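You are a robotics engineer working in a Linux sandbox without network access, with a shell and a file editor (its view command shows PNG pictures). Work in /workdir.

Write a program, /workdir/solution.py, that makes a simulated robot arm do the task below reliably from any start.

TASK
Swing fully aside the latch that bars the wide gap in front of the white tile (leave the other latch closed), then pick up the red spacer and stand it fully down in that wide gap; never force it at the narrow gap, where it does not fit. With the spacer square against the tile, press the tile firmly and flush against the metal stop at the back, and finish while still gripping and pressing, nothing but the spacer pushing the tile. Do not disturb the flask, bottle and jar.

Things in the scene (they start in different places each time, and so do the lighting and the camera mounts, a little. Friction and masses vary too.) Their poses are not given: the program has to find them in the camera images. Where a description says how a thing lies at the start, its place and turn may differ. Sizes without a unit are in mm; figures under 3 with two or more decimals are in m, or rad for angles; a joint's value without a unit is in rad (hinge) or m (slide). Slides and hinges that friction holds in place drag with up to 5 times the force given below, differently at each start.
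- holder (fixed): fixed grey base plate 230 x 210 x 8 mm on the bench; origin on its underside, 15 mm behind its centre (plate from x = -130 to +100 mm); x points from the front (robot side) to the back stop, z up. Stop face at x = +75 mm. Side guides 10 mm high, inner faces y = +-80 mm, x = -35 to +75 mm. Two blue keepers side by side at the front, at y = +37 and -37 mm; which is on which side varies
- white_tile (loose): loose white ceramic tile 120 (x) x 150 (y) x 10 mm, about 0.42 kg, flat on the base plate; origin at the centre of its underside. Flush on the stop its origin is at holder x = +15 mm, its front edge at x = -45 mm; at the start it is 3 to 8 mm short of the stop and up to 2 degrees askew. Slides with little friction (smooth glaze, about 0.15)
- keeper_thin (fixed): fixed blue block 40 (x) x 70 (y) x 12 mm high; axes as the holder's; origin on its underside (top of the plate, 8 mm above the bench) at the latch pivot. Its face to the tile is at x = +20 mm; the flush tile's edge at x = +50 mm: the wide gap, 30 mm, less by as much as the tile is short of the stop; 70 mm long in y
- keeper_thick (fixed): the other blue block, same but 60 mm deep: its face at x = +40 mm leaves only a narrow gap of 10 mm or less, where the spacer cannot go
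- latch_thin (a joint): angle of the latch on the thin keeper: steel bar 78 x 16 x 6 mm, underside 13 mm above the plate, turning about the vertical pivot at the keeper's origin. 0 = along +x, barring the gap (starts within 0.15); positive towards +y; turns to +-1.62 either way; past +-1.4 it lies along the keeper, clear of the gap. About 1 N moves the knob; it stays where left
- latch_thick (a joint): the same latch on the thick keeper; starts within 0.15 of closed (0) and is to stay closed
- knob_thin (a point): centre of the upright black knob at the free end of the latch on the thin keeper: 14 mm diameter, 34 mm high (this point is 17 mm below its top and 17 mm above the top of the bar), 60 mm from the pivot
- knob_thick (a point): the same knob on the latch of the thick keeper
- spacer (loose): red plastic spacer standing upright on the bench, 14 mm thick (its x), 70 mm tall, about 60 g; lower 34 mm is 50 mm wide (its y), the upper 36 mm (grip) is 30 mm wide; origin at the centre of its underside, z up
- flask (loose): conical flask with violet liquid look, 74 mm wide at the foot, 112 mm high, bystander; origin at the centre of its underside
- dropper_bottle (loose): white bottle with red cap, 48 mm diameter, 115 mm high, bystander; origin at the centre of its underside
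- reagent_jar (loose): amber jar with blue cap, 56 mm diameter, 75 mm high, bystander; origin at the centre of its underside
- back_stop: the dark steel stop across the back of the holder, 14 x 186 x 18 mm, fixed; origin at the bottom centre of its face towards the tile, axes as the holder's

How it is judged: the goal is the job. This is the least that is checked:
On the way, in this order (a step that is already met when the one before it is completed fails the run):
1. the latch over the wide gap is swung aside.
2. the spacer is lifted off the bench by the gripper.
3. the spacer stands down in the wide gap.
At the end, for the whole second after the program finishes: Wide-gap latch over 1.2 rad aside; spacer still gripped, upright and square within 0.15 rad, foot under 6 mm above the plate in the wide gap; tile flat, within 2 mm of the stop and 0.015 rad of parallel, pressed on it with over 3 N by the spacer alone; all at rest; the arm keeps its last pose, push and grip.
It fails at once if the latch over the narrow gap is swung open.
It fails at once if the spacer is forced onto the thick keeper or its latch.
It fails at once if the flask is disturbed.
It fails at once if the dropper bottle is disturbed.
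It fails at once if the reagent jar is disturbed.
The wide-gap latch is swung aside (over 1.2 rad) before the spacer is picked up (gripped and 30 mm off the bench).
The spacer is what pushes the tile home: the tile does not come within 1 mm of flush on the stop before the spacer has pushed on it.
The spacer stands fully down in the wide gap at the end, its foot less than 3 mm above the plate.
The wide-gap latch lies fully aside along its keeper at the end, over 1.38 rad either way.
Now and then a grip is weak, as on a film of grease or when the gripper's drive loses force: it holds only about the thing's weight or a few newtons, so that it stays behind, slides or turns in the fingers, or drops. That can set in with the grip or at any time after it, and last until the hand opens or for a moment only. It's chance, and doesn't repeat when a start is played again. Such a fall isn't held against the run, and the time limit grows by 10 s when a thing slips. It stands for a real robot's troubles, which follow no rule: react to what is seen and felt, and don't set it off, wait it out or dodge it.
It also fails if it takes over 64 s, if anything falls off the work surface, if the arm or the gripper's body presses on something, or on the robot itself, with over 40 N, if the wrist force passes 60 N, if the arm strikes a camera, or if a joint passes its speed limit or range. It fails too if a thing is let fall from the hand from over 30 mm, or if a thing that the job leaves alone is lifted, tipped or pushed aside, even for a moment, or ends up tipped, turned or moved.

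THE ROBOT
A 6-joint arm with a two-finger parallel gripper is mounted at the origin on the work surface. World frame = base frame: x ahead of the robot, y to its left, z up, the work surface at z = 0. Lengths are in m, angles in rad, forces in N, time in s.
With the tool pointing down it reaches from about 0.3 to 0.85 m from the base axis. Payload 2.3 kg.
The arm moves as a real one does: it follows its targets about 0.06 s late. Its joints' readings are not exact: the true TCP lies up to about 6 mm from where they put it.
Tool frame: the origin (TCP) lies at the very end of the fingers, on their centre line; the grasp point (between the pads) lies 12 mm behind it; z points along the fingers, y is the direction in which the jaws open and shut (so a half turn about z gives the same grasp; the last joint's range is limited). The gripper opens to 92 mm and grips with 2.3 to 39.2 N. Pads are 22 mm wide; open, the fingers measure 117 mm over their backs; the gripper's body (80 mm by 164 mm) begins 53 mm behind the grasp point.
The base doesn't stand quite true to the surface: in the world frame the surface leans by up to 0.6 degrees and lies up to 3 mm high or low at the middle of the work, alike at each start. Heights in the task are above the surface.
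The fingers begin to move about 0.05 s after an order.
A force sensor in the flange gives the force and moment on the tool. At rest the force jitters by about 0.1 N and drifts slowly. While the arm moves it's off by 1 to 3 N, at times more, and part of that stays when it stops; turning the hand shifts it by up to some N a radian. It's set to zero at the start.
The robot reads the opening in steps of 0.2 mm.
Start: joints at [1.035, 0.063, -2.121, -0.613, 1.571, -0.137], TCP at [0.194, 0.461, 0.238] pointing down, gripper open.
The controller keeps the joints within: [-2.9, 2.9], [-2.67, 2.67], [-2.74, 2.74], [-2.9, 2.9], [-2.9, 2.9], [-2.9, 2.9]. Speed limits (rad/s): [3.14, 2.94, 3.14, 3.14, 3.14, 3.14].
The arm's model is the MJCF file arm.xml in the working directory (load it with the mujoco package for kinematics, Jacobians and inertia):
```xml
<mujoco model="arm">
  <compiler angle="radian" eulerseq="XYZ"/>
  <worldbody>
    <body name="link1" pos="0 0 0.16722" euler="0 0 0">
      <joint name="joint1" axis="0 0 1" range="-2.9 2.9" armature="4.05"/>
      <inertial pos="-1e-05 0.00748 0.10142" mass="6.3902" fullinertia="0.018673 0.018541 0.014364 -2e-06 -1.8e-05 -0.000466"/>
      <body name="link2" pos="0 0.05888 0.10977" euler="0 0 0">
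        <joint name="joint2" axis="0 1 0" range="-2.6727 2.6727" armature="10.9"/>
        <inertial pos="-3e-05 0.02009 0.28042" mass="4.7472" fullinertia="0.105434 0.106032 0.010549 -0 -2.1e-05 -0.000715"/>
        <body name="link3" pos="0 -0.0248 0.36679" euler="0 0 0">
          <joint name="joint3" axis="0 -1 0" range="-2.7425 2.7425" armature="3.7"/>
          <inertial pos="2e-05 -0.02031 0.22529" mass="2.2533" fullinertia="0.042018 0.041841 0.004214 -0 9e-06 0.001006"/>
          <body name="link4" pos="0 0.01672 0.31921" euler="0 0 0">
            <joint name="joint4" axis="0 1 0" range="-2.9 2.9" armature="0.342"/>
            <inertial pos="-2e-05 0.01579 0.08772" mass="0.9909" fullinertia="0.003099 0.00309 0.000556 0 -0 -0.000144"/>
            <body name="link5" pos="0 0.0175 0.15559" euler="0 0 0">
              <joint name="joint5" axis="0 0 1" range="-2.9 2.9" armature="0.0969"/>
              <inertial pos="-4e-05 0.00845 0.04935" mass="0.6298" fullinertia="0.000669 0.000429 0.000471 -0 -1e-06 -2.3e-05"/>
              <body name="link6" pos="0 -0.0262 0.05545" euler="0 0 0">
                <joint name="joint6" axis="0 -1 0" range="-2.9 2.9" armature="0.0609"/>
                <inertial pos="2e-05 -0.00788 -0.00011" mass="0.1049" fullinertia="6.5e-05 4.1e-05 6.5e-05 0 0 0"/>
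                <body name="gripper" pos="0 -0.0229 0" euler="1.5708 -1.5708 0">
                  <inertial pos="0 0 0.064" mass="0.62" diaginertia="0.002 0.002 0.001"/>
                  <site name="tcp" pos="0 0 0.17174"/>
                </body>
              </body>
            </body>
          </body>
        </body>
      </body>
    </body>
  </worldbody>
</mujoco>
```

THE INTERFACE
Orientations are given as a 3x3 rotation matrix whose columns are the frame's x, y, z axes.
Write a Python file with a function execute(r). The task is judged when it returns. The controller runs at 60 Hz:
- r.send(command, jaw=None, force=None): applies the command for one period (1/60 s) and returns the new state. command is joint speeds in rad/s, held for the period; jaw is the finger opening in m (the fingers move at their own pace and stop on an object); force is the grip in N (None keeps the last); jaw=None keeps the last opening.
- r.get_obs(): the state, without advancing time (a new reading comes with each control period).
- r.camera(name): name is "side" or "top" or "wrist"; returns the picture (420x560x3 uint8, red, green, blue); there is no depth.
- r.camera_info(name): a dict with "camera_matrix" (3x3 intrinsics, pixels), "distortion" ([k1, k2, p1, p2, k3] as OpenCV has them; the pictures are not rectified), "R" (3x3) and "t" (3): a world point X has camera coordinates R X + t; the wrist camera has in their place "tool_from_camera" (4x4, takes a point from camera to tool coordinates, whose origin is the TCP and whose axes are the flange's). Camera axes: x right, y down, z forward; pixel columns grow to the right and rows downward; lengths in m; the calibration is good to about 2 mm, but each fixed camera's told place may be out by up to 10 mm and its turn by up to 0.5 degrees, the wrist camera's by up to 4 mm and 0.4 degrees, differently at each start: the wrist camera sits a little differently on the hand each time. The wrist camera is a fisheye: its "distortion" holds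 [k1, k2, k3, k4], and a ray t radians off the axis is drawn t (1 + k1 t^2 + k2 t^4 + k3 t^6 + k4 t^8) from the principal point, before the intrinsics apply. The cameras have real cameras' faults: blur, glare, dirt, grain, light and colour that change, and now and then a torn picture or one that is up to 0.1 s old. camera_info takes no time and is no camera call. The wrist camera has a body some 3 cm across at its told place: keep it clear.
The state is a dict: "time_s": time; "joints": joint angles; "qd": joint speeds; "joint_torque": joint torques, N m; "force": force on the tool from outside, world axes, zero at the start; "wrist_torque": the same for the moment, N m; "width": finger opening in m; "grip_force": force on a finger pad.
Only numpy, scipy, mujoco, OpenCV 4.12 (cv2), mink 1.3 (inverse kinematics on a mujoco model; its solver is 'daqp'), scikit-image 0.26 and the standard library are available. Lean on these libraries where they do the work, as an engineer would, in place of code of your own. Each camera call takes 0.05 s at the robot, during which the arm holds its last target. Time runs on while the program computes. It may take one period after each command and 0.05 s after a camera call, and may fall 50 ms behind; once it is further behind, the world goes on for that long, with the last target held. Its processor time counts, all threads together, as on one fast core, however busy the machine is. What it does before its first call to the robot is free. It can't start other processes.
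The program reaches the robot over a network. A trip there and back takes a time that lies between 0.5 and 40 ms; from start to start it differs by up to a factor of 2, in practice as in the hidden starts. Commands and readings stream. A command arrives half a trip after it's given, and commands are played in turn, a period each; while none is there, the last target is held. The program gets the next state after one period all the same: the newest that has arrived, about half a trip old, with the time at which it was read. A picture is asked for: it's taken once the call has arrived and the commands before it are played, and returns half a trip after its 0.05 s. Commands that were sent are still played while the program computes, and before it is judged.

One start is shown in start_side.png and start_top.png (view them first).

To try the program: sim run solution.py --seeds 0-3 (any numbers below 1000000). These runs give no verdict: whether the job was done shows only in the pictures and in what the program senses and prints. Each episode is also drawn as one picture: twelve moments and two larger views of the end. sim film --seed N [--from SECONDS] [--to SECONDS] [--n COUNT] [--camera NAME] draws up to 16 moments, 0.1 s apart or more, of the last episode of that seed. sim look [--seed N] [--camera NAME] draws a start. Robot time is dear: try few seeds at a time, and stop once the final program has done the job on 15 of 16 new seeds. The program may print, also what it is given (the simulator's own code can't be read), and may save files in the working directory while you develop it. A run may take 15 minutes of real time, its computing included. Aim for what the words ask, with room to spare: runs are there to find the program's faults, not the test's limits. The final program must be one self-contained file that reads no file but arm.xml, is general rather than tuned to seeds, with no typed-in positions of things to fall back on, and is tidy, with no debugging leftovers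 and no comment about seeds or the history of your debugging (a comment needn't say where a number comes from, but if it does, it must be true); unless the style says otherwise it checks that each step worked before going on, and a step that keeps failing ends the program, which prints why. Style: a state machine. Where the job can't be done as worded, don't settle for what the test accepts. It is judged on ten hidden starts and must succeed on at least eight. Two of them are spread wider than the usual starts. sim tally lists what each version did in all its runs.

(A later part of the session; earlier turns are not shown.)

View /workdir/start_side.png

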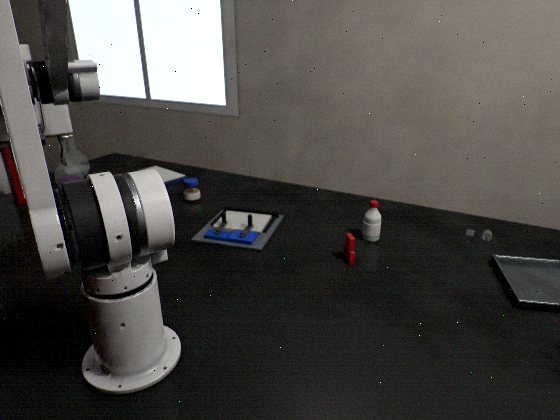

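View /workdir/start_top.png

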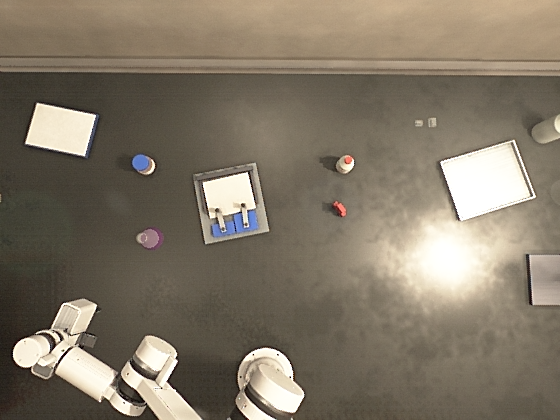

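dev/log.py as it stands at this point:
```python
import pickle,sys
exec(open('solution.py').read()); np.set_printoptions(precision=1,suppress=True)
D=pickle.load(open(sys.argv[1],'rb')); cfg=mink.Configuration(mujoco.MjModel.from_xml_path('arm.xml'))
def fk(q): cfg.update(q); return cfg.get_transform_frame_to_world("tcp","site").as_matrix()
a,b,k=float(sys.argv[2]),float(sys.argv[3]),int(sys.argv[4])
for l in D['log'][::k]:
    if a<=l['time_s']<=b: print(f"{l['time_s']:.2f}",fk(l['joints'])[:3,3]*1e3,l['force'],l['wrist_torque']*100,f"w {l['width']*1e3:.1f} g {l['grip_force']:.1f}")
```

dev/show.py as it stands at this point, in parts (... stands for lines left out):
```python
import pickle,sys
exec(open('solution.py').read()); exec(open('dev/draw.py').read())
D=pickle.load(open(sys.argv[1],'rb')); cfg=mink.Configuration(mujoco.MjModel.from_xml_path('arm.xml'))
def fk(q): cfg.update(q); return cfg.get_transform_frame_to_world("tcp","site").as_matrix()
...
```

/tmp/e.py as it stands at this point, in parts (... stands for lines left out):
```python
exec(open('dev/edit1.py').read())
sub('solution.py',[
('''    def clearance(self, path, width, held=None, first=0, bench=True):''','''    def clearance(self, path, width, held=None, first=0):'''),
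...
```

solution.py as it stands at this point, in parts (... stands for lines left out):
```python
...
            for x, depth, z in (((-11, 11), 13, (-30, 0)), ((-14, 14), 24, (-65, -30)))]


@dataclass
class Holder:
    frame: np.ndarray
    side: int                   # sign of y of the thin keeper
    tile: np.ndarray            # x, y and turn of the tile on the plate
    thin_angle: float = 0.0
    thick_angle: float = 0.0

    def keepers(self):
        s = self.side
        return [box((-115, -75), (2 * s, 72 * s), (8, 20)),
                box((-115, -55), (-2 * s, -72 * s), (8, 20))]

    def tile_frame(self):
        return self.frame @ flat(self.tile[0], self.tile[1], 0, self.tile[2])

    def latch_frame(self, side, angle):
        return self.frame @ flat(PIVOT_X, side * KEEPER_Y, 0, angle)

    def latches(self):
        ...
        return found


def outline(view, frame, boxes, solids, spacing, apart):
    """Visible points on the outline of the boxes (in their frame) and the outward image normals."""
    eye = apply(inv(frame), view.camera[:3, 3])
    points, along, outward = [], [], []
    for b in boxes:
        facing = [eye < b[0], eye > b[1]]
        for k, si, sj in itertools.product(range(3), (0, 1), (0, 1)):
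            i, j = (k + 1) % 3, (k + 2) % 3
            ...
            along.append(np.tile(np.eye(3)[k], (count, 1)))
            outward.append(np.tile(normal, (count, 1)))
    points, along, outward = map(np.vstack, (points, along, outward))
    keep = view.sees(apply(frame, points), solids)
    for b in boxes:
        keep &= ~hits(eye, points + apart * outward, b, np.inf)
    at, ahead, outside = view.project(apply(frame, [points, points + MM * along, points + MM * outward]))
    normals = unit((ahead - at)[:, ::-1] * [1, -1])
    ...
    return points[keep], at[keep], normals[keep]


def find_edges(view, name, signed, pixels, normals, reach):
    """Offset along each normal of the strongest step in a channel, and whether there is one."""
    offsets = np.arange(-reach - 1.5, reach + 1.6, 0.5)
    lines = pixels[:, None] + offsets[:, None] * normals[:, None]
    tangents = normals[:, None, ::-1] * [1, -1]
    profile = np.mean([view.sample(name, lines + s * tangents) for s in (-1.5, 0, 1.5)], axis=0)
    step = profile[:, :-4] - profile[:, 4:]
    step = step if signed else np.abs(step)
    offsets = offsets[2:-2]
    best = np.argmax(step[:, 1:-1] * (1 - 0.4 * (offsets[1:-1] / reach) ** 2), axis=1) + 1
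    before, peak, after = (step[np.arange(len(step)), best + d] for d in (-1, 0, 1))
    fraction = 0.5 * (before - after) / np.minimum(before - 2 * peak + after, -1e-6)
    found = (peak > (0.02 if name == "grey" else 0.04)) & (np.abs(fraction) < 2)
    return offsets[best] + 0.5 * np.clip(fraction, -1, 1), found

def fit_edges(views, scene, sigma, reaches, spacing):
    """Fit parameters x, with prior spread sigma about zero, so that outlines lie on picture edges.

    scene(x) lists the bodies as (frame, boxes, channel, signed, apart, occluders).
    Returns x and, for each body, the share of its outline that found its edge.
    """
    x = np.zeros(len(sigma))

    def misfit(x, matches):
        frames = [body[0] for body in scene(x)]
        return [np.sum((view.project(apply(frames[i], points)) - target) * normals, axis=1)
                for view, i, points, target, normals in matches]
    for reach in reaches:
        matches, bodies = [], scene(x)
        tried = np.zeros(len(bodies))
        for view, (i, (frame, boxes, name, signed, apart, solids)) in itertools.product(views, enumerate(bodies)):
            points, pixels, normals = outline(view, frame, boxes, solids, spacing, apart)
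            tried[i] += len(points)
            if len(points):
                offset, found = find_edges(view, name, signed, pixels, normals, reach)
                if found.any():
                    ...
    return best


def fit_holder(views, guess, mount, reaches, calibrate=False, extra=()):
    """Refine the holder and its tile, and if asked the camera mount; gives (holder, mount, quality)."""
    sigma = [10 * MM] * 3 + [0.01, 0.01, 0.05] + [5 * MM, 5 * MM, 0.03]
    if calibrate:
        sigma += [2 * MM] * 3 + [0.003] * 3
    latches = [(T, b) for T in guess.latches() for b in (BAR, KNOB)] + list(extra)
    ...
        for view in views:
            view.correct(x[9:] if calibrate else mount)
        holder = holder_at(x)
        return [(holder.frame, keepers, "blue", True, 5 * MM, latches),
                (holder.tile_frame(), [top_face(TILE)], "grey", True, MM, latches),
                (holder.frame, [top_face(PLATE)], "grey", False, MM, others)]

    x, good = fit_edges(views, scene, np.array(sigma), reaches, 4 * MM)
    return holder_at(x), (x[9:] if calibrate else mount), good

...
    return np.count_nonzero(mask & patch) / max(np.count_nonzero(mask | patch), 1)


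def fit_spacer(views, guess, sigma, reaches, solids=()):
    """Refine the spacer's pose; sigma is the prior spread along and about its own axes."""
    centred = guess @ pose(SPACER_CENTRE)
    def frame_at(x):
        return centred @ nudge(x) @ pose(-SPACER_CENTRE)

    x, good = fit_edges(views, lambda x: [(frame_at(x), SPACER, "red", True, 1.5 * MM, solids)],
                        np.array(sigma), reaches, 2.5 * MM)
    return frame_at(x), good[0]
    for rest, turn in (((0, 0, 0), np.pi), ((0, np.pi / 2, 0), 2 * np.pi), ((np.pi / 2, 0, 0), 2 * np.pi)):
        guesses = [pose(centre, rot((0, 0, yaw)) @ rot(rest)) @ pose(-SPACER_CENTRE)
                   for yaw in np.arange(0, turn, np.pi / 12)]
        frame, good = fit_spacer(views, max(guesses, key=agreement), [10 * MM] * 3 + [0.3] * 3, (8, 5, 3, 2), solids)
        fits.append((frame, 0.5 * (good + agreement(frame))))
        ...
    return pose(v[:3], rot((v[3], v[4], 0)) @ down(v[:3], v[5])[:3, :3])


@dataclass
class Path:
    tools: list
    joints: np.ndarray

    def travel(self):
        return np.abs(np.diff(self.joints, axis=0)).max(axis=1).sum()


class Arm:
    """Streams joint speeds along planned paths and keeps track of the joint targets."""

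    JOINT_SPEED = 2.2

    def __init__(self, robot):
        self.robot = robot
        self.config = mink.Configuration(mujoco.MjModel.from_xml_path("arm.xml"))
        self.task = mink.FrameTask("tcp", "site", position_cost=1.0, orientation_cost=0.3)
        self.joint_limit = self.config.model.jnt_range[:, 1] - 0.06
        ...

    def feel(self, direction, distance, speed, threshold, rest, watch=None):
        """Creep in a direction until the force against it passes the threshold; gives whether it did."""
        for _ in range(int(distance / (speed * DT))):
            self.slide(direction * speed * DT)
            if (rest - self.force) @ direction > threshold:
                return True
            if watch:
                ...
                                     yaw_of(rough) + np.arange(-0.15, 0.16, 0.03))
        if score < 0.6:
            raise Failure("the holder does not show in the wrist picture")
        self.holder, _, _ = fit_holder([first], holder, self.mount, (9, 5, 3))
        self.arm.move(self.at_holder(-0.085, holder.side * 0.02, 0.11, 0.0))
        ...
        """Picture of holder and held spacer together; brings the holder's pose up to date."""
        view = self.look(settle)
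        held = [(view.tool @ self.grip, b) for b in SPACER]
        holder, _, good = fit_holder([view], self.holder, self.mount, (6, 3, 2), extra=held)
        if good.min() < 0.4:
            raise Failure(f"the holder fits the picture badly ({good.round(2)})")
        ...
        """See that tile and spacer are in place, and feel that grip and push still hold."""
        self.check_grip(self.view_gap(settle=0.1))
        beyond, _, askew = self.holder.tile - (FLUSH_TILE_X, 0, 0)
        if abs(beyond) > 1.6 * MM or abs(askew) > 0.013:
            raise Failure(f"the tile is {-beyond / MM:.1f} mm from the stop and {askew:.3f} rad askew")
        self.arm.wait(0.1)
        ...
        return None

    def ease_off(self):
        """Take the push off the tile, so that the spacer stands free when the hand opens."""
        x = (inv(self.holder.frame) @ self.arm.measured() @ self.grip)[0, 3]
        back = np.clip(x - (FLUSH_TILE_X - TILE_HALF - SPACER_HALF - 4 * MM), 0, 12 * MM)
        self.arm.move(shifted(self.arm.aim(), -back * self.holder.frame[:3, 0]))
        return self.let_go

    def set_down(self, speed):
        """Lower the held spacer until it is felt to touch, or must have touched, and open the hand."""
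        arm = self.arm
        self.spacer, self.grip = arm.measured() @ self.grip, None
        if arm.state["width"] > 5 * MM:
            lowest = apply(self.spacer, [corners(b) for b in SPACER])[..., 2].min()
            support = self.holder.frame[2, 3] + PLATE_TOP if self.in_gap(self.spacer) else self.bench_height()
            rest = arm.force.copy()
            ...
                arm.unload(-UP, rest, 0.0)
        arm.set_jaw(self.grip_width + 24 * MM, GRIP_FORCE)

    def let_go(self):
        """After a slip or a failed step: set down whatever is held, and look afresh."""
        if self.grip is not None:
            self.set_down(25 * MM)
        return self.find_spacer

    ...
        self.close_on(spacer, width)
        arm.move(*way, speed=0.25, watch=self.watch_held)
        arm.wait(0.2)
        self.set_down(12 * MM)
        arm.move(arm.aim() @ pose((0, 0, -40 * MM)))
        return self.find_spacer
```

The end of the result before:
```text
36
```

```bash
cd /workdir; cat > dev/zoom.py <<'E'
import pickle,sys
exec(open('solution.py').read()); exec(open('dev/draw.py').read())
cfg=mink.Configuration(mujoco.MjModel.from_xml_path('arm.xml'))
def fk(q): cfg.update(q); return cfg.get_transform_frame_to_world("tcp","site").as_matrix()
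rows=[]
for f in sys.argv[1:]:
    f,k=f.split(':'); D=pickle.load(open(f,'rb'))
    n,i,o=[c for c in D['calls'] if c[0]=='fit_holder'][int(k)]; s=D['shots'][i]
    v=View(s['img'],D['info']['wrist'],fk(s['obs']['joints']),s['obs']['width']).correct(D['mount']); h=Holder(**o[0])
    so=[(h.tile_frame(),top_face(TILE)),(h.frame,top_face(PLATE))]+[(h.frame,b) for b in h.keepers()+RAILS[:1]]
    rows.append(np.hstack([draw(s['img'],v,x,3)[180:1020,500:1500] for x in ([],so)]))
cv2.imwrite('m.png',np.vstack(rows))
E
python dev/zoom.py data/r_2142917.pkl:-1 data/r_2143135.pkl:4;  python dev/log.py data/r_2143135.pkl 24 29 6
```

View /workdir/m.png

```text
24.00 [550.5 -51.4  57. ] [-0.7  0.6  1.1] [ 3.9 -6.8 -3.3] w 13.8 g 38.8
24.10 [550.1 -51.3  57.1] [-0.9  0.1 -0.5] [ 0.5  2.3 -1.8] w 13.8 g 38.8
24.20 [550.1 -51.3  57.6] [-0.9  0.2 -0.5] [-0.6  2.8 -1.9] w 13.8 g 38.8
24.30 [550.  -51.3  57.5] [-0.9 -0.1 -0.7] [ 1.2  4.5 -2.1] w 13.8 g 38.8
24.40 [551.5 -51.6  58.1] [-0.9  0.1 -0.3] [-1.2  3.  -3.5] w 13.8 g 38.8
24.50 [553.1 -51.9  58.5] [-1.4 -0.  -0.8] [ 0.2  3.5 -3.9] w 13.8 g 38.8
24.60 [554.1 -52.2  58.2] [-1.4  0.3 -0.9] [ 1.1  4.4 -3. ] w 13.8 g 38.8
24.70 [555.  -52.3  58. ] [-1.6 -0.  -0.7] [ 0.   4.4 -3.3] w 13.8 g 38.8
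24.80 [556.  -52.6  58. ] [-2.3  0.1 -0.4] [ 2.4 11.2 -4. ] w 13.8 g 38.8
24.90 [556.8 -52.6  58. ] [-2.2  0.1 -0.6] [-0.6 26.2 -5.2] w 13.8 g 38.8
25.00 [556.9 -52.4  57.8] [-2.9 -0.2 -0.5] [-1.9 38.2 -7.1] w 13.8 g 38.8
25.10 [557.3 -52.3  57.8] [-2.4  0.4 -0.5] [-1.2 35.9 -6. ] w 13.8 g 38.8
25.20 [557.9 -52.3  58. ] [-2.7  0.8 -0.2] [-0.9 34.3 -6.4] w 13.8 g 38.8
25.30 [558.4 -52.3  58.1] [-3.   0.2 -0.1] [-2.  36.2 -6.5] w 13.8 g 38.8
25.40 [558.8 -52.3  58. ] [-3.3  0.5 -0.3] [-3.1 46.3 -4.7] w 13.8 g 38.8
25.50 [558.9 -52.3  57.8] [-5.   0.5  0.4] [ 4.3 82.8 -3.6] w 13.8 g 38.8
25.60 [559.  -52.3  57.6] [-6.4  0.8  0.6] [  9.9 120.8  -2.9] w 13.8 g 38.9
25.70 [559.1 -52.2  57.4] [-7.6  1.3  1. ] [ 11.3 143.7  -3.4] w 13.8 g 38.9
25.80 [559.1 -52.2  57.3] [-8.   1.3  0.8] [ 12.1 152.9  -3.6] w 13.8 g 38.9
25.90 [559.2 -52.2  57.2] [-8.3  1.2  0.9] [ 12.7 163.8  -3.9] w 13.8 g 38.9
26.00 [559.2 -52.2  57.1] [-8.6  0.9  0.9] [ 13.3 171.7  -4.4] w 13.8 g 38.9
26.10 [559.3 -52.2  57.1] [-9.3  0.7  1.3] [ 13.8 181.9  -4.7] w 13.8 g 38.9
26.20 [559.3 -52.2  57. ] [-9.6  1.   1.9] [ 16.  194.3  -4.5] w 13.8 g 38.9
26.30 [559.3 -52.2  57. ] [-9.9  0.9  2.1] [ 15.5 198.4  -4.4] w 13.8 g 38.9
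26.40 [559.3 -52.2  57. ] [-9.9  0.9  2.1] [ 15.6 202.7  -4.8] w 13.8 g 38.9
26.50 [559.3 -52.2  57. ] [-10.3   0.9   2.2] [ 15.9 206.   -5.2] w 13.8 g 38.9
26.60 [559.3 -52.2  57. ] [-10.1   0.8   2.2] [ 16.7 207.4  -4.4] w 13.8 g 38.9
26.70 [559.3 -52.2  57. ] [-10.3   1.    2.5] [ 15.9 208.   -5.1] w 13.8 g 38.9
26.85 [559.3 -52.2  57. ] [-10.2   0.9   2.4] [ 16.3 207.6  -4.8] w 13.8 g 38.9
26.95 [559.1 -52.2  57. ] [-6.1 -0.1  0.3] [ -3.8 121.4  -3.3] w 13.8 g 38.8
27.05 [558.6 -52.   57.8] [-1.   0.  -0.3] [-0.1  3.2 -3.7] w 13.8 g 38.8
27.15 [557.4 -51.8  58.1] [-0.9  0.4 -0.8] [-0.   4.9 -2.1] w 13.8 g 38.8
27.25 [557.8 -51.8  57.7] [-1.2  0.1  0.2] [ 0.5  2.  -1. ] w 13.8 g 38.8
27.35 [559.  -52.1  56.6] [-15.5   1.3  32.2] [ 62.4 312.7 -17.4] w 13.8 g 39.1
27.45 [559.1 -52.1  56.7] [-15.5   2.2  24.3] [ 65.4 316.6 -16.5] w 14.0 g 39.1
27.55 [558.9 -52.   56.7] [-10.9   1.4  18.4] [ 49.4 217.5 -13.2] w 13.8 g 38.9
27.65 [558.7 -52.   56.7] [-7.4  0.9 14.3] [ 41.8 143.7  -9.3] w 13.8 g 38.9
27.75 [558.6 -51.9  56.8] [-4.4  0.8  9.9] [35.3 68.  -5.1] w 13.8 g 38.8
27.85 [558.5 -51.8  56.8] [-1.1  1.   5.3] [31.7 -7.9 -3.4] w 13.8 g 38.8
27.95 [558.3 -51.7  56.9] [-0.1 -0.1  4.5] [ 12.8 -22.3  -5.1] w 13.8 g 38.8
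28.05 [557.9 -51.7  56.9] [-0.4  0.2  3.2] [ 10.2 -18.5  -3.7] w 13.8 g 38.8
28.15 [557.5 -51.7  56.9] [-0.8  0.2  2.2] [  6.9 -11.4  -3.6] w 13.8 g 38.8
28.25 [556.9 -51.7  56.9] [-0.9  0.4  0.9] [ 7.7 -5.9 -1.9] w 13.8 g 38.8
28.35 [556.5 -51.8  57. ] [-0.7  0.5 -0.4] [ 2.6  1.2 -0.9] w 13.8 g 38.8
28.45 [556.4 -51.9  57. ] [-1.1  0.5 -0.3] [ 0.8  4.5 -1.7] w 14.3 g 0.0
28.55 [556.4 -52.   57. ] [-0.8  0.6 -0.2] [ 2.3  3.1 -1.2] w 23.9 g 0.0
28.65 [556.4 -52.   57. ] [-0.8  0.5 -0.3] [ 1.8  3.4 -1.1] w 35.2 g 0.0
28.75 [556.4 -52.   57.1] [-0.8  0.3 -0.3] [ 1.5  2.7 -1.6] w 37.7 g 0.0
28.85 [556.5 -52.   57.2] [-0.9  0.3 -0. ] [ 1.6  3.1 -1.4] w 38.0 g 0.0
28.95 [556.5 -52.   57.3] [-1.1  0.7 -0.5] [ 1.8  3.6 -1.4] w 39.6 g 0.0
```

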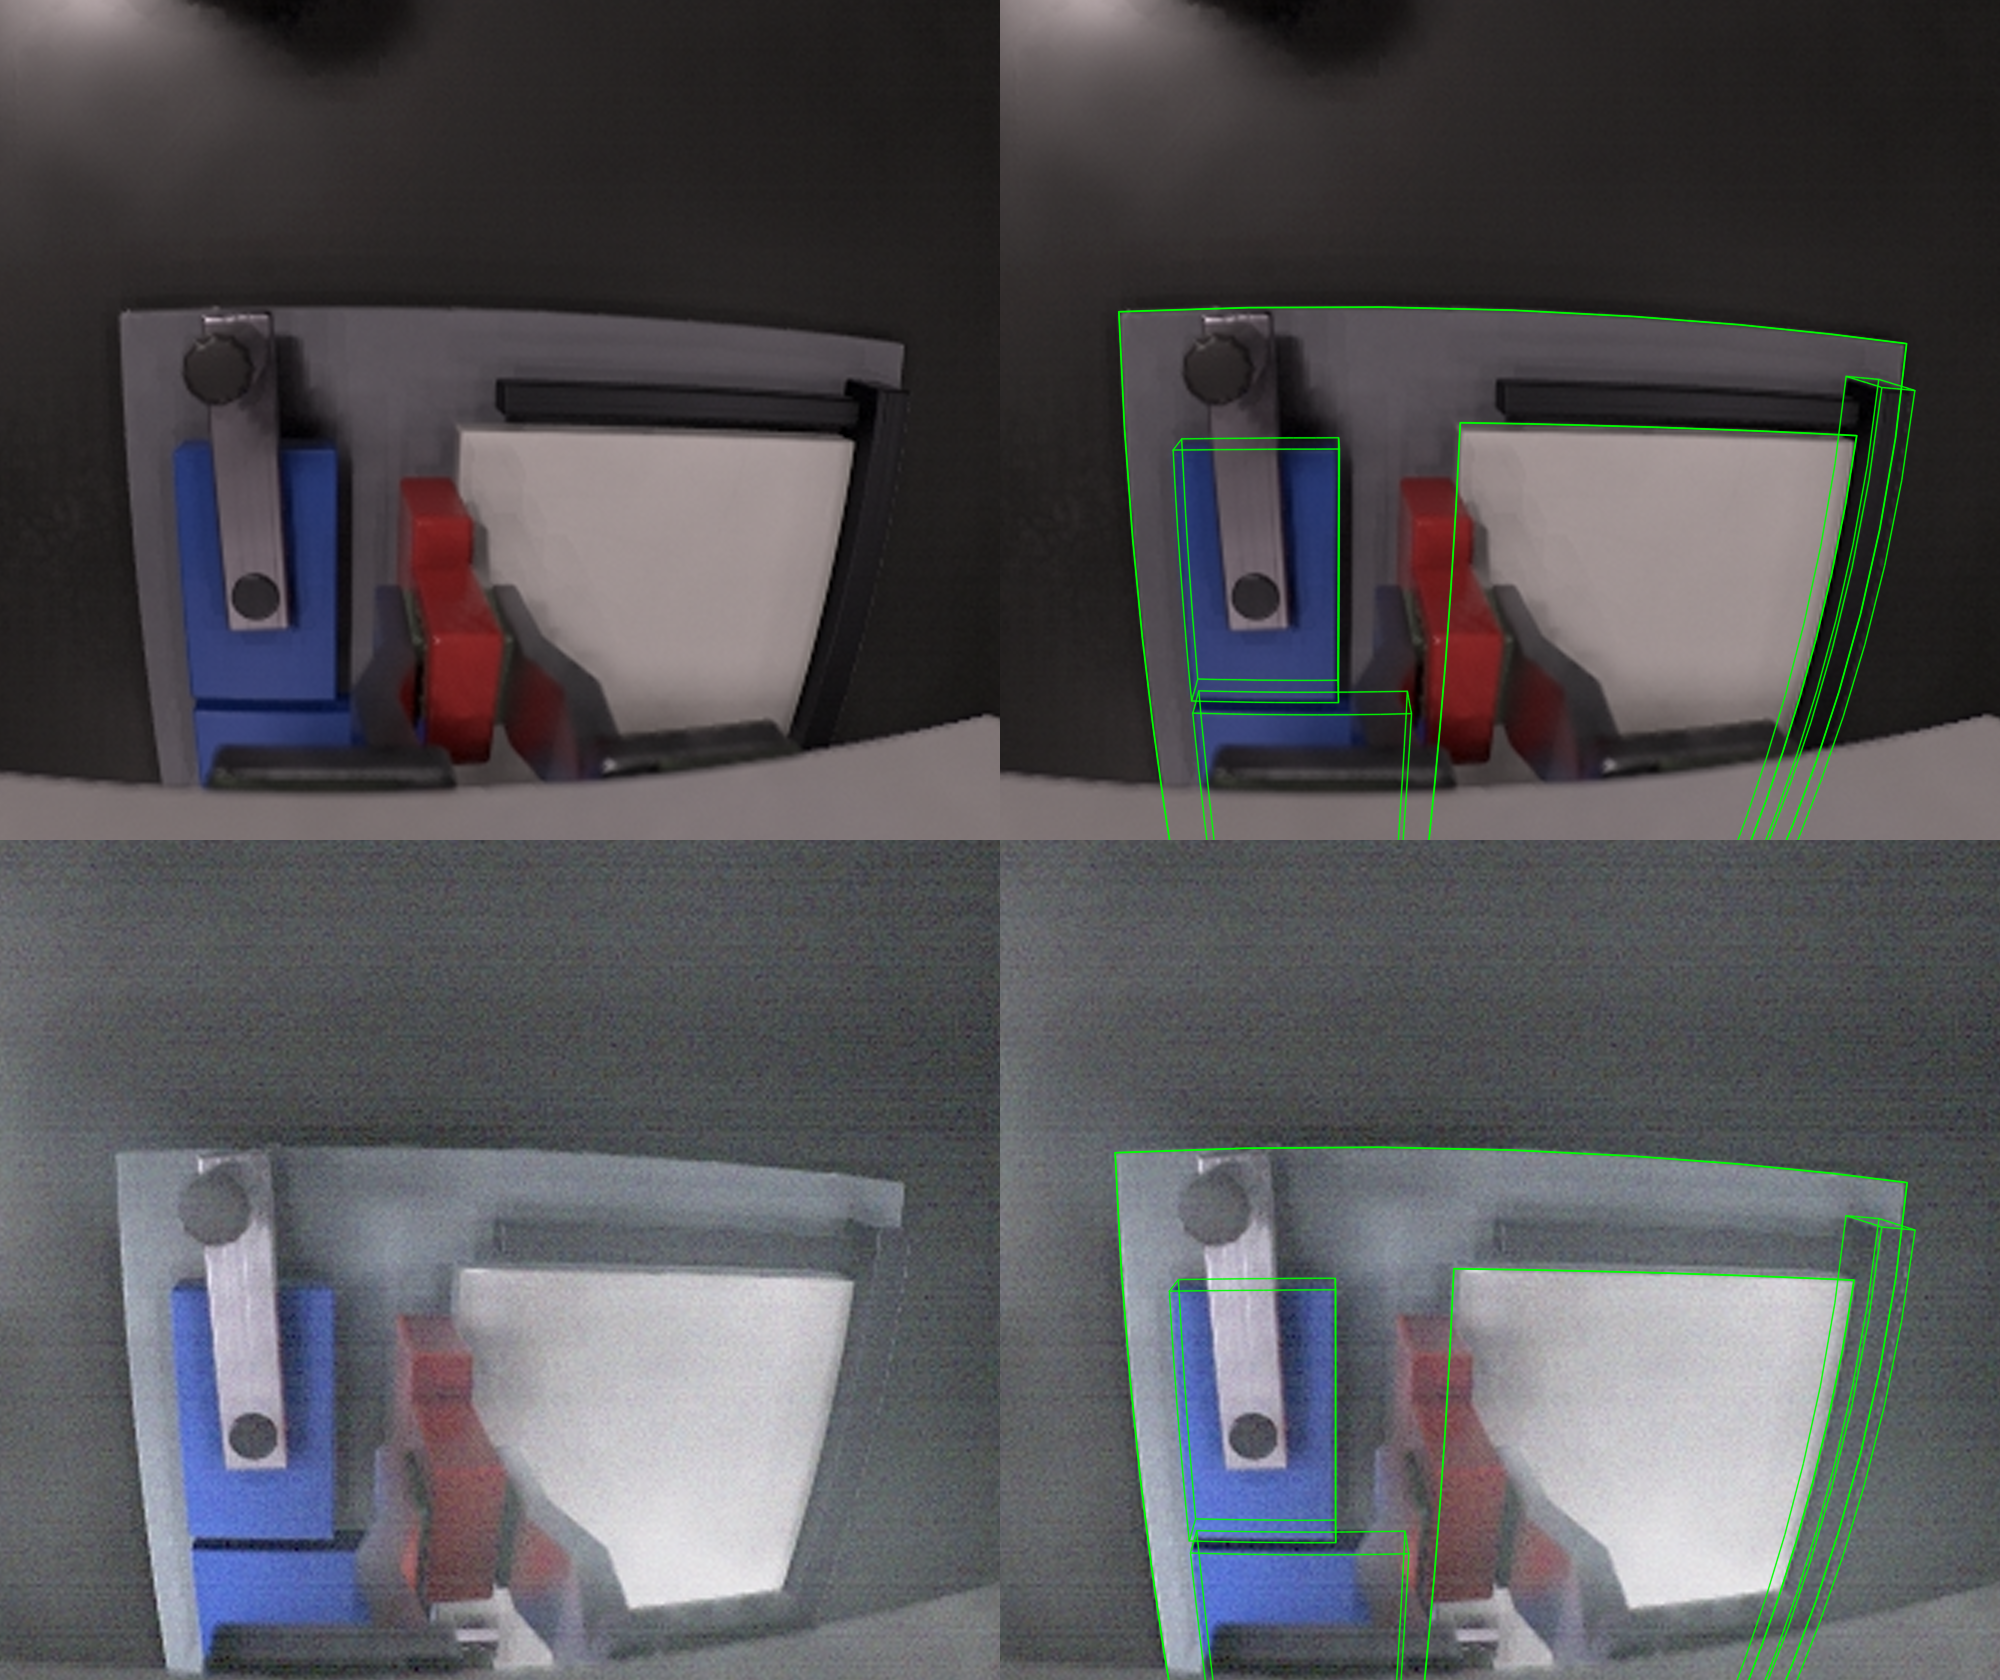

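```bash
cd /workdir; cat > /tmp/e.py <<'E'
exec(open('dev/edit1.py').read())
sub('solution.py',[
(('''def outline(''','''    points, along, outward = [], [], []'''),'''@dataclass
class Body:
    """Something whose outline is looked for in one colour channel."""

    frame: np.ndarray
    boxes: list
    channel: str
    occluders: list
    alike: list                 # boxes of its own colour: an edge is not used where one shows beside it
    apart: float = MM           # how near counts as beside
    signed: bool = True         # whether the channel is known to be stronger inside


def outline(view, body, spacing):
    """Visible points on a body's outline (in its frame), their pixels and the outward image normals."""
    frame = body.frame
    eye = apply(inv(frame), view.camera[:3, 3])
'''),
('''    for b in boxes:
        facing''','''    for b in body.boxes:
        facing'''),
('''    keep = view.sees(apply(frame, points), solids)
    for b in boxes:
        keep &= ~hits(eye, points + apart * outward, b, np.inf)''','''    keep = view.sees(apply(frame, points), body.occluders)
    for b in body.alike:
        keep &= ~hits(eye, points + body.apart * outward, b, np.inf)'''),
("def find_edges(view, name, signed, pixels","def find_edges(view, body, pixels"),
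("view.sample(name, lines + s","view.sample(body.channel, lines + s"),
("step if signed else","step if body.signed else"),
('0.02 if name == "grey"','0.02 if body.channel == "grey"'),
("    scene(x) lists the bodies as (frame, boxes, channel, signed, apart, occluders).\n    Returns x and, for each body,","    scene(x) lists the bodies. Returns x and, for each body,"),
("[body[0] for body in scene(x)]","[body.frame for body in scene(x)]"),
("(i, (frame, boxes, name, signed, apart, solids))","(i, body)"),
("outline(view, frame, boxes, solids, spacing, apart)","outline(view, body, spacing)"),
("find_edges(view, name, signed, pixels, normals, reach)","find_edges(view, body, pixels, normals, reach)"),
(('''        return [(holder.frame, keepers''','''    x, good = fit_edges(views, scene'''),'''        return [Body(holder.frame, keepers, "blue", latches, keepers, apart=5 * MM),
                Body(holder.tile_frame(), [top_face(TILE)], "grey", latches, [TILE], apart=0.6 * MM),
                Body(holder.frame, [top_face(PLATE)], "grey", others, [PLATE], signed=False)]

'''),
('''[(frame_at(x), SPACER, "red", True, 1.5 * MM, solids)]''','''[Body(frame_at(x), SPACER, "red", solids, SPACER, apart=1.5 * MM)]'''),
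(('''def fit_holder''','''    if calibrate:'''),'''def fit_holder(views, guess, mount, reaches, calibrate=False, known=False, extra=()):
    """Refine the holder and its tile, and if asked the camera mount; gives (holder, mount, quality).

    A `known` holder only gets a small shift, as the arm's readings are off differently in each pose.
    """
    sigma = [MM, MM, 0.3 * MM, 3e-4, 3e-4, 1e-3] if known else [10 * MM] * 3 + [0.01, 0.01, 0.05]
    sigma += [5 * MM, 5 * MM, 0.03]
'''),
("(6, 3, 2), extra=held)","(6, 3, 2), known=True, extra=held)"),
('''        for _ in range(int(distance / (speed * DT))):
            self.slide(direction * speed * DT)
''','''        pace = 0.0
        while distance > 0:
            pace = min(speed, pace + speed * DT / 0.15)
            distance -= pace * DT
            self.slide(direction * pace * DT)
'''),
('''        self.arm.move(shifted(self.arm.aim(), -back * self.holder.frame[:3, 0]))
        return self.let_go
''','''        self.arm.move(shifted(self.arm.aim(), -back * self.holder.frame[:3, 0]))
        self.arm.wait(0.2)
        self.release()
        return self.find_spacer

    def release(self):
        self.spacer, self.grip = self.arm.measured() @ self.grip, None
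        self.arm.set_jaw(self.grip_width + 24 * MM, GRIP_FORCE)
'''),
('''"""Take the push off the tile, so that the spacer stands free when the hand opens."""''','''"""Take the push off the tile and leave the spacer standing in the gap, to grip it afresh."""'''),
(('''    def set_down''','''    def let_go'''),'''    def set_down(self):
        """Lower the held spacer until it is felt to touch, or must have touched, and open the hand."""
        arm = self.arm
        spacer = arm.measured() @ self.grip
        support = self.bench_height() if self.off_holder(spacer) else self.holder.frame[2, 3] + PLATE_TOP
        drop = apply(spacer, [corners(b) for b in SPACER])[..., 2].min() - support
        rest = arm.force.copy()
        for distance, speed in ((drop - 4 * MM, 22 * MM), (min(drop, 4 * MM) + 4 * MM, 9 * MM)):
            if arm.state["width"] > 5 * MM and arm.feel(-UP, distance, speed, 2.5, rest):
                arm.unload(-UP, rest, 0.0)
                break
        self.release()

'''),
("self.set_down(25 * MM)","self.set_down()"),("self.set_down(12 * MM)","self.set_down()"),
("abs(beyond) > 1.6 * MM or abs(askew) > 0.013","abs(beyond) > 1.8 * MM or abs(askew) > 0.014"),
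])
E
python /tmp/e.py
cat > dev/refit.py <<'E'
import pickle,sys,glob
exec(open('solution.py').read()); np.set_printoptions(precision=2,suppress=True,linewidth=200)
cfg=mink.Configuration(mujoco.MjModel.from_xml_path('arm.xml'))
def fk(q): cfg.update(q); return cfg.get_transform_frame_to_world("tcp","site").as_matrix()
for f in sorted(glob.glob('data/r_*')):
    D=pickle.load(open(f,'rb')); C=[c for c in D['calls'] if c[0]=='fit_holder']; print(f)
    V=lambda i:View(D['shots'][i]['img'],D['info']['wrist'],fk(D['shots'][i]['obs']['joints']),D['shots'][i]['obs']['width'])
    h=Holder(**C[2][2][0]); h,m,g=fit_holder([V(c[1]) for c in C[:3]],h,np.zeros(6),(8,4,2),True); print('  ',h.frame[:3,3]*1e3,h.tile*1e3,m*1e3,g)
    for c in C[3:]:
        S=[x for x in D['calls'] if x[0]=='fit_spacer' and x[1]==c[1]]
        if not S: continue
        h,_,g=fit_holder([V(c[1])],h,m,(6,3,2),known=True,extra=[(S[0][2][0],b) for b in SPACER]); print('  ',h.frame[:3,3]*1e3,h.tile*1e3,g)
E
python dev/refit.py
cat > dev/toptest.py <<'E'
import pickle,glob
exec(open('solution.py').read()); np.set_printoptions(precision=2,suppress=True,linewidth=200)
I=pickle.load(open(glob.glob('data/r_*')[0],'rb'))['info']['top']; ims=[]
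for f in sorted(glob.glob('looks/*')):
    im=cv2.imread(f); v=View(np.ascontiguousarray(im[...,::-1]),I)
    h,s=match_holder(v,(0.55, 0.0), (0.3, 0.55), 5 * MM, np.arange(-1.6, 1.61, 0.08))
    P=[p for p in v.blobs("red", 0.2, 20) if 0.25 < np.linalg.norm(v.at_height(p[0], 35 * MM)) < 0.88]
    P.sort(key=lambda p:brightness_around(v,p[1]))
    ok=lambda p:np.linalg.norm(p)<1 and distance_to(PLATE, apply(inv(h.frame), p*[1,1,0])) > 15 * MM
    J=[p for p in v.blobs("blue", 0.18, 90) if ok(v.at_height(p[0],.07))]; F=[p for p in v.blobs("violet", 0.1, 90) if ok(v.at_height(p[0],.02))]
    print(f,h.frame[:2,3],round(yaw_of(h.frame),2),round(float(s),2),[(int(p[1].sum()),round(float(brightness_around(v,p[1])),2),round(float(v.channel['red'][p[1]].mean()),2)) for p in P],'J',[int(p[1].sum()) for p in J],'F',[int(p[1].sum()) for p in F],
      np.array([np.linalg.norm((v.at_height(P[0][0],.035)-v.at_height(p[0],.108))[:2]) for p in P[1:]]), np.array([apply(inv(h.frame),v.at_height(p[0],.02))[:2] for p in F]))
    for i,p in enumerate(P): cv2.circle(im,tuple(int(x) for x in p[0]),14,(0,255,0) if i==0 else (0,0,255))
    for p in J: cv2.circle(im,tuple(int(x) for x in p[0]),16,(255,255,0))
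    for p in F: cv2.circle(im,tuple(int(x) for x in p[0]),18,(255,0,255))
    cv2.polylines(im,[v.project(apply(h.frame,corners(PLATE)[[0,2,6,4]])).astype(np.int32)],True,(0,255,255))
    ims.append(im[90:300,100:440])
cv2.imwrite('m.png',np.vstack([np.hstack(ims[i:i+6]) for i in range(0,36,6)]))
E
python dev/toptest.py
```

View /workdir/m.png

```text
data/r_2140616.pkl
   [620.44 129.8    3.47] [ 10.93  -0.63 -25.48] [ 3.21 -1.24 -0.54  0.41  6.55 -0.44] [0.96 0.98 0.98]
   [620.2  129.02   3.26] [ 10.54  -0.67 -22.2 ] [0.86 1.   0.95]
   [620.27 128.97   3.11] [14.17 -0.69 -0.77] [0.6  1.   0.87]
data/r_2142913.pkl
   [659.11  54.59  -0.33] [10.95  1.42 33.16] [1.88 1.27 0.43 2.2  2.04 0.44] [0.93 0.97 1.  ]
   [658.26  54.14  -0.36] [10.79  1.4  34.29] [1. 1. 1.]
   [658.12  54.02  -0.44] [14.2   1.41  7.04] [0.63 1.   1.  ]
data/r_2142916.pkl
   [619.04  48.71   2.42] [10.5  -0.15 31.63] [ 1.89 -2.24 -0.68  1.18 -2.83 -1.23] [0.86 0.98 1.  ]
   [618.69  48.42   2.27] [10.35 -0.21 32.76] [0.89 1.   1.  ]
   [618.44  48.36   2.19] [14.42 -0.21  6.93] [0.71 1.   1.  ]
data/r_2142917.pkl
   [603.83 177.85   1.11] [12.02  1.32 -8.73] [0.98 2.94 0.94 0.93 0.01 2.59] [0.88 0.98 1.  ]
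   [603.62 178.45   1.13] [11.34  1.32 -8.16] [1. 1. 1.]
   [603.63 178.31   1.21] [13.54  1.31 -4.97] [0.91 1.   1.  ]
data/r_2142925.pkl
   [629.03 -42.93   5.02] [ 10.09   0.77 -14.8 ] [1.46 0.82 0.25 2.14 3.85 1.46] [0.92 0.98 0.99]
   [628.56 -43.41   4.9 ] [  9.8    0.75 -13.54] [0.96 1.   1.  ]
   [628.38 -43.36   4.82] [13.93  0.74  1.6 ] [0.9  0.96 1.  ]
data/r_2143135.pkl
   [606.74 -94.03   6.17] [ 11.77   0.96 -31.16] [1.28 0.65 0.4  2.24 1.11 3.65] [0.81 0.97 1.  ]
   [607.13 -93.4    6.2 ] [ 11.51   0.97 -28.82] [0.81 1.   1.  ]
   [607.21 -93.47   6.29] [13.76  0.96 -5.28] [0.96 1.   1.  ]
   [607.21 -93.37   6.34] [14.01  0.96 -0.75] [0.91 1.   1.  ]
   [607.2  -93.41   6.36] [13.82  0.96 -1.05] [0.89 1.   1.  ]
looks/10.png [0.67 0.03] -0.32 0.88 [(151, 0.02, 0.39), (63, 0.41, 0.39)] J [104, 240] F [367] [0.17] [[-0.28  0.28]]
looks/11.png [ 0.51 -0.19] 1.6 0.84 [] J [] F [] [] []
looks/12.png [0.58 0.2 ] -0.32 0.89 [(138, 0.03, 0.39), (58, 0.21, 0.31)] J [105, 234] F [283] [0.21] [[-0.2   0.19]]
looks/13.png [0.65 0.13] -0.16 0.88 [(127, -0.0, 0.38), (67, 0.36, 0.39)] J [] F [] [0.29] []
looks/14.png [0.58 0.15] 0.24 0.88 [(156, 0.01, 0.38), (58, 0.2, 0.32)] J [236] F [342] [0.21] [[-0.05  0.3 ]]
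looks/15.png [0.66 0.06] -0.4 0.91 [(146, 0.02, 0.37), (35, 0.11, 0.24)] J [239] F [325] [0.25] [[-0.3   0.22]]
looks/16.png [0.57 0.  ] -0.08 0.88 [(96, 0.03, 0.31), (57, 0.3, 0.33)] J [231] F [226] [0.34] [[-0.22  0.31]]
looks/17.png [ 0.64 -0.04] -0.16 0.88 [(199, 0.0, 0.49), (66, 0.43, 0.44)] J [226] F [347] [0.29] [[-0.29  0.39]]
looks/18.png [0.53 0.13] -0.4 0.82 [(40, 0.05, 0.26)] J [] F [193] [] [[-0.27  0.27]]
looks/19.png [0.61 0.24] -0.4 0.91 [(124, 0.01, 0.34), (58, 0.28, 0.33)] J [102, 234] F [304] [0.32] [[-0.3   0.08]]
looks/20.png [0.61 0.08] 0.0 0.78 [(99, 0.01, 0.31), (54, 0.41, 0.37)] J [164, 267] F [129] [0.27] [[-0.15  0.31]]
looks/21.png [0.51 0.14] -0.32 0.89 [(143, -0.0, 0.42), (60, 0.34, 0.41)] J [226] F [345] [0.37] [[-0.22  0.23]]
looks/22.png [ 0.63 -0.  ] 0.08 0.85 [(172, 0.0, 0.44), (62, 0.4, 0.42)] J [210] F [355] [0.29] [[-0.15  0.36]]
looks/23.png [0.62 0.05] -0.32 0.9 [(134, 0.0, 0.39), (60, 0.02, 0.25), (95, 0.02, 0.26), (26, 0.16, 0.21), (55, 0.21, 0.3)] J [224] F [270] [0.79 0.85 0.99 0.19] [[-0.23  0.24]]
looks/24.png [0.53 0.14] 0.0 0.9 [(136, -0.03, 0.23), (160, 0.0, 0.45), (69, 0.43, 0.43)] J [] F [263] [1.15 1.38] [[-0.12  0.26]]
looks/25.png [ 0.6  -0.01] -0.08 0.89 [(126, 0.0, 0.34), (50, 0.15, 0.3)] J [185] F [322] [0.18] [[-0.21  0.38]]
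looks/26.png [0.63 0.11] 0.08 0.86 [(112, -0.0, 0.35), (54, 0.38, 0.36)] J [137, 260] F [235] [0.27] [[-0.15  0.28]]
looks/27.png [0.64 0.12] -0.16 0.89 [(160, -0.0, 0.45), (64, 0.28, 0.39)] J [225] F [277] [0.17] [[-0.18  0.16]]
looks/28.png [0.63 0.12] -0.4 0.91 [(132, 0.01, 0.4), (52, 0.19, 0.3)] J [207] F [275] [0.22] [[-0.29  0.13]]
looks/29.png [0.58 0.05] -0.16 0.91 [(70, -0.01, 0.23), (168, -0.0, 0.45), (40, 0.03, 0.23), (34, 0.05, 0.24), (23, 0.07, 0.24), (35, 0.16, 0.26), (71, 0.41, 0.44), (54, 0.52, 0.22)] J [] F [163] [1.38 0.51 0.51 0.48 0.31 1.43 0.2 ] [[-0.18  0.29]]
looks/30.png [0.55 0.04] 0.08 0.88 [(154, 0.01, 0.38), (55, 0.27, 0.36)] J [129, 242] F [393] [0.1] [[-0.11  0.35]]
looks/31.png [0.61 0.05] -0.08 0.87 [(150, 0.0, 0.39), (65, 0.37, 0.38)] J [249] F [379] [0.26] [[-0.17  0.32]]
looks/32.png [0.65 0.09] -0.16 0.9 [(184, -0.0, 0.41), (67, 0.36, 0.4)] J [96] F [266] [0.36] [[-0.26  0.25]]
looks/33.png [ 0.64 -0.05] -0.24 0.88 [(161, -0.0, 0.38), (71, 0.41, 0.4)] J [237] F [350] [0.2] [[-0.3   0.37]]
looks/34.png [0.54 0.09] 0.08 0.9 [(146, -0.01, 0.22), (176, -0.0, 0.45), (25, 0.09, 0.24), (40, 0.1, 0.21), (63, 0.1, 0.3), (26, 0.12, 0.21)] J [187] F [] [1.14 0.28 0.65 1.39 0.69] []
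looks/35.png [0.58 0.07] 0.32 0.85 [(131, -0.0, 0.35), (61, 0.3, 0.34)] J [255] F [400] [0.18] [[-0.09  0.38]]
looks/36.png [0.61 0.17] -0.16 0.89 [(168, -0.01, 0.39), (64, 0.29, 0.35)] J [216] F [278] [0.26] [[-0.19  0.21]]
looks/37.png [0.53 0.03] 0.16 0.87 [(190, 0.0, 0.47), (67, 0.4, 0.41)] J [] F [340] [0.23] [[-0.09  0.31]]
looks/38.png [ 0.65 -0.05] 0.08 0.88 [(131, 0.0, 0.38), (46, 0.18, 0.25)] J [211] F [258] [0.25] [[-0.16  0.45]]
looks/39.png [0.58 0.2 ] -0.16 0.88 [(91, 0.02, 0.32)] J [236] F [212] [] [[-0.16  0.16]]
looks/40.png [0.62 0.08] -0.4 0.89 [(153, 0.0, 0.41), (64, 0.41, 0.4)] J [215] F [340] [0.18] [[-0.3   0.18]]
looks/41.png [0.64 0.09] 0.24 0.86 [(148, 0.0, 0.36), (50, 0.2, 0.28)] J [223] F [303] [0.31] [[-0.09  0.3 ]]
looks/42.png [0.61 0.15] 0.08 0.88 [(132, 0.0, 0.41), (57, 0.2, 0.33)] J [247] F [259] [0.26] [[-0.15  0.27]]
looks/43.png [ 0.64 -0.05] 0.24 0.87 [(140, -0.0, 0.35), (65, 0.41, 0.38)] J [233] F [315] [0.07] [[-0.06  0.44]]
looks/44.png [0.61 0.11] 0.4 0.89 [(111, -0.0, 0.36), (52, 0.36, 0.34)] J [] F [209] [0.17] [[-0.06  0.3 ]]
looks/45.png [0.59 0.15] 0.24 0.88 [(132, 0.02, 0.31), (49, 0.28, 0.26)] J [210] F [191] [0.28] [[-0.15  0.21]]
```

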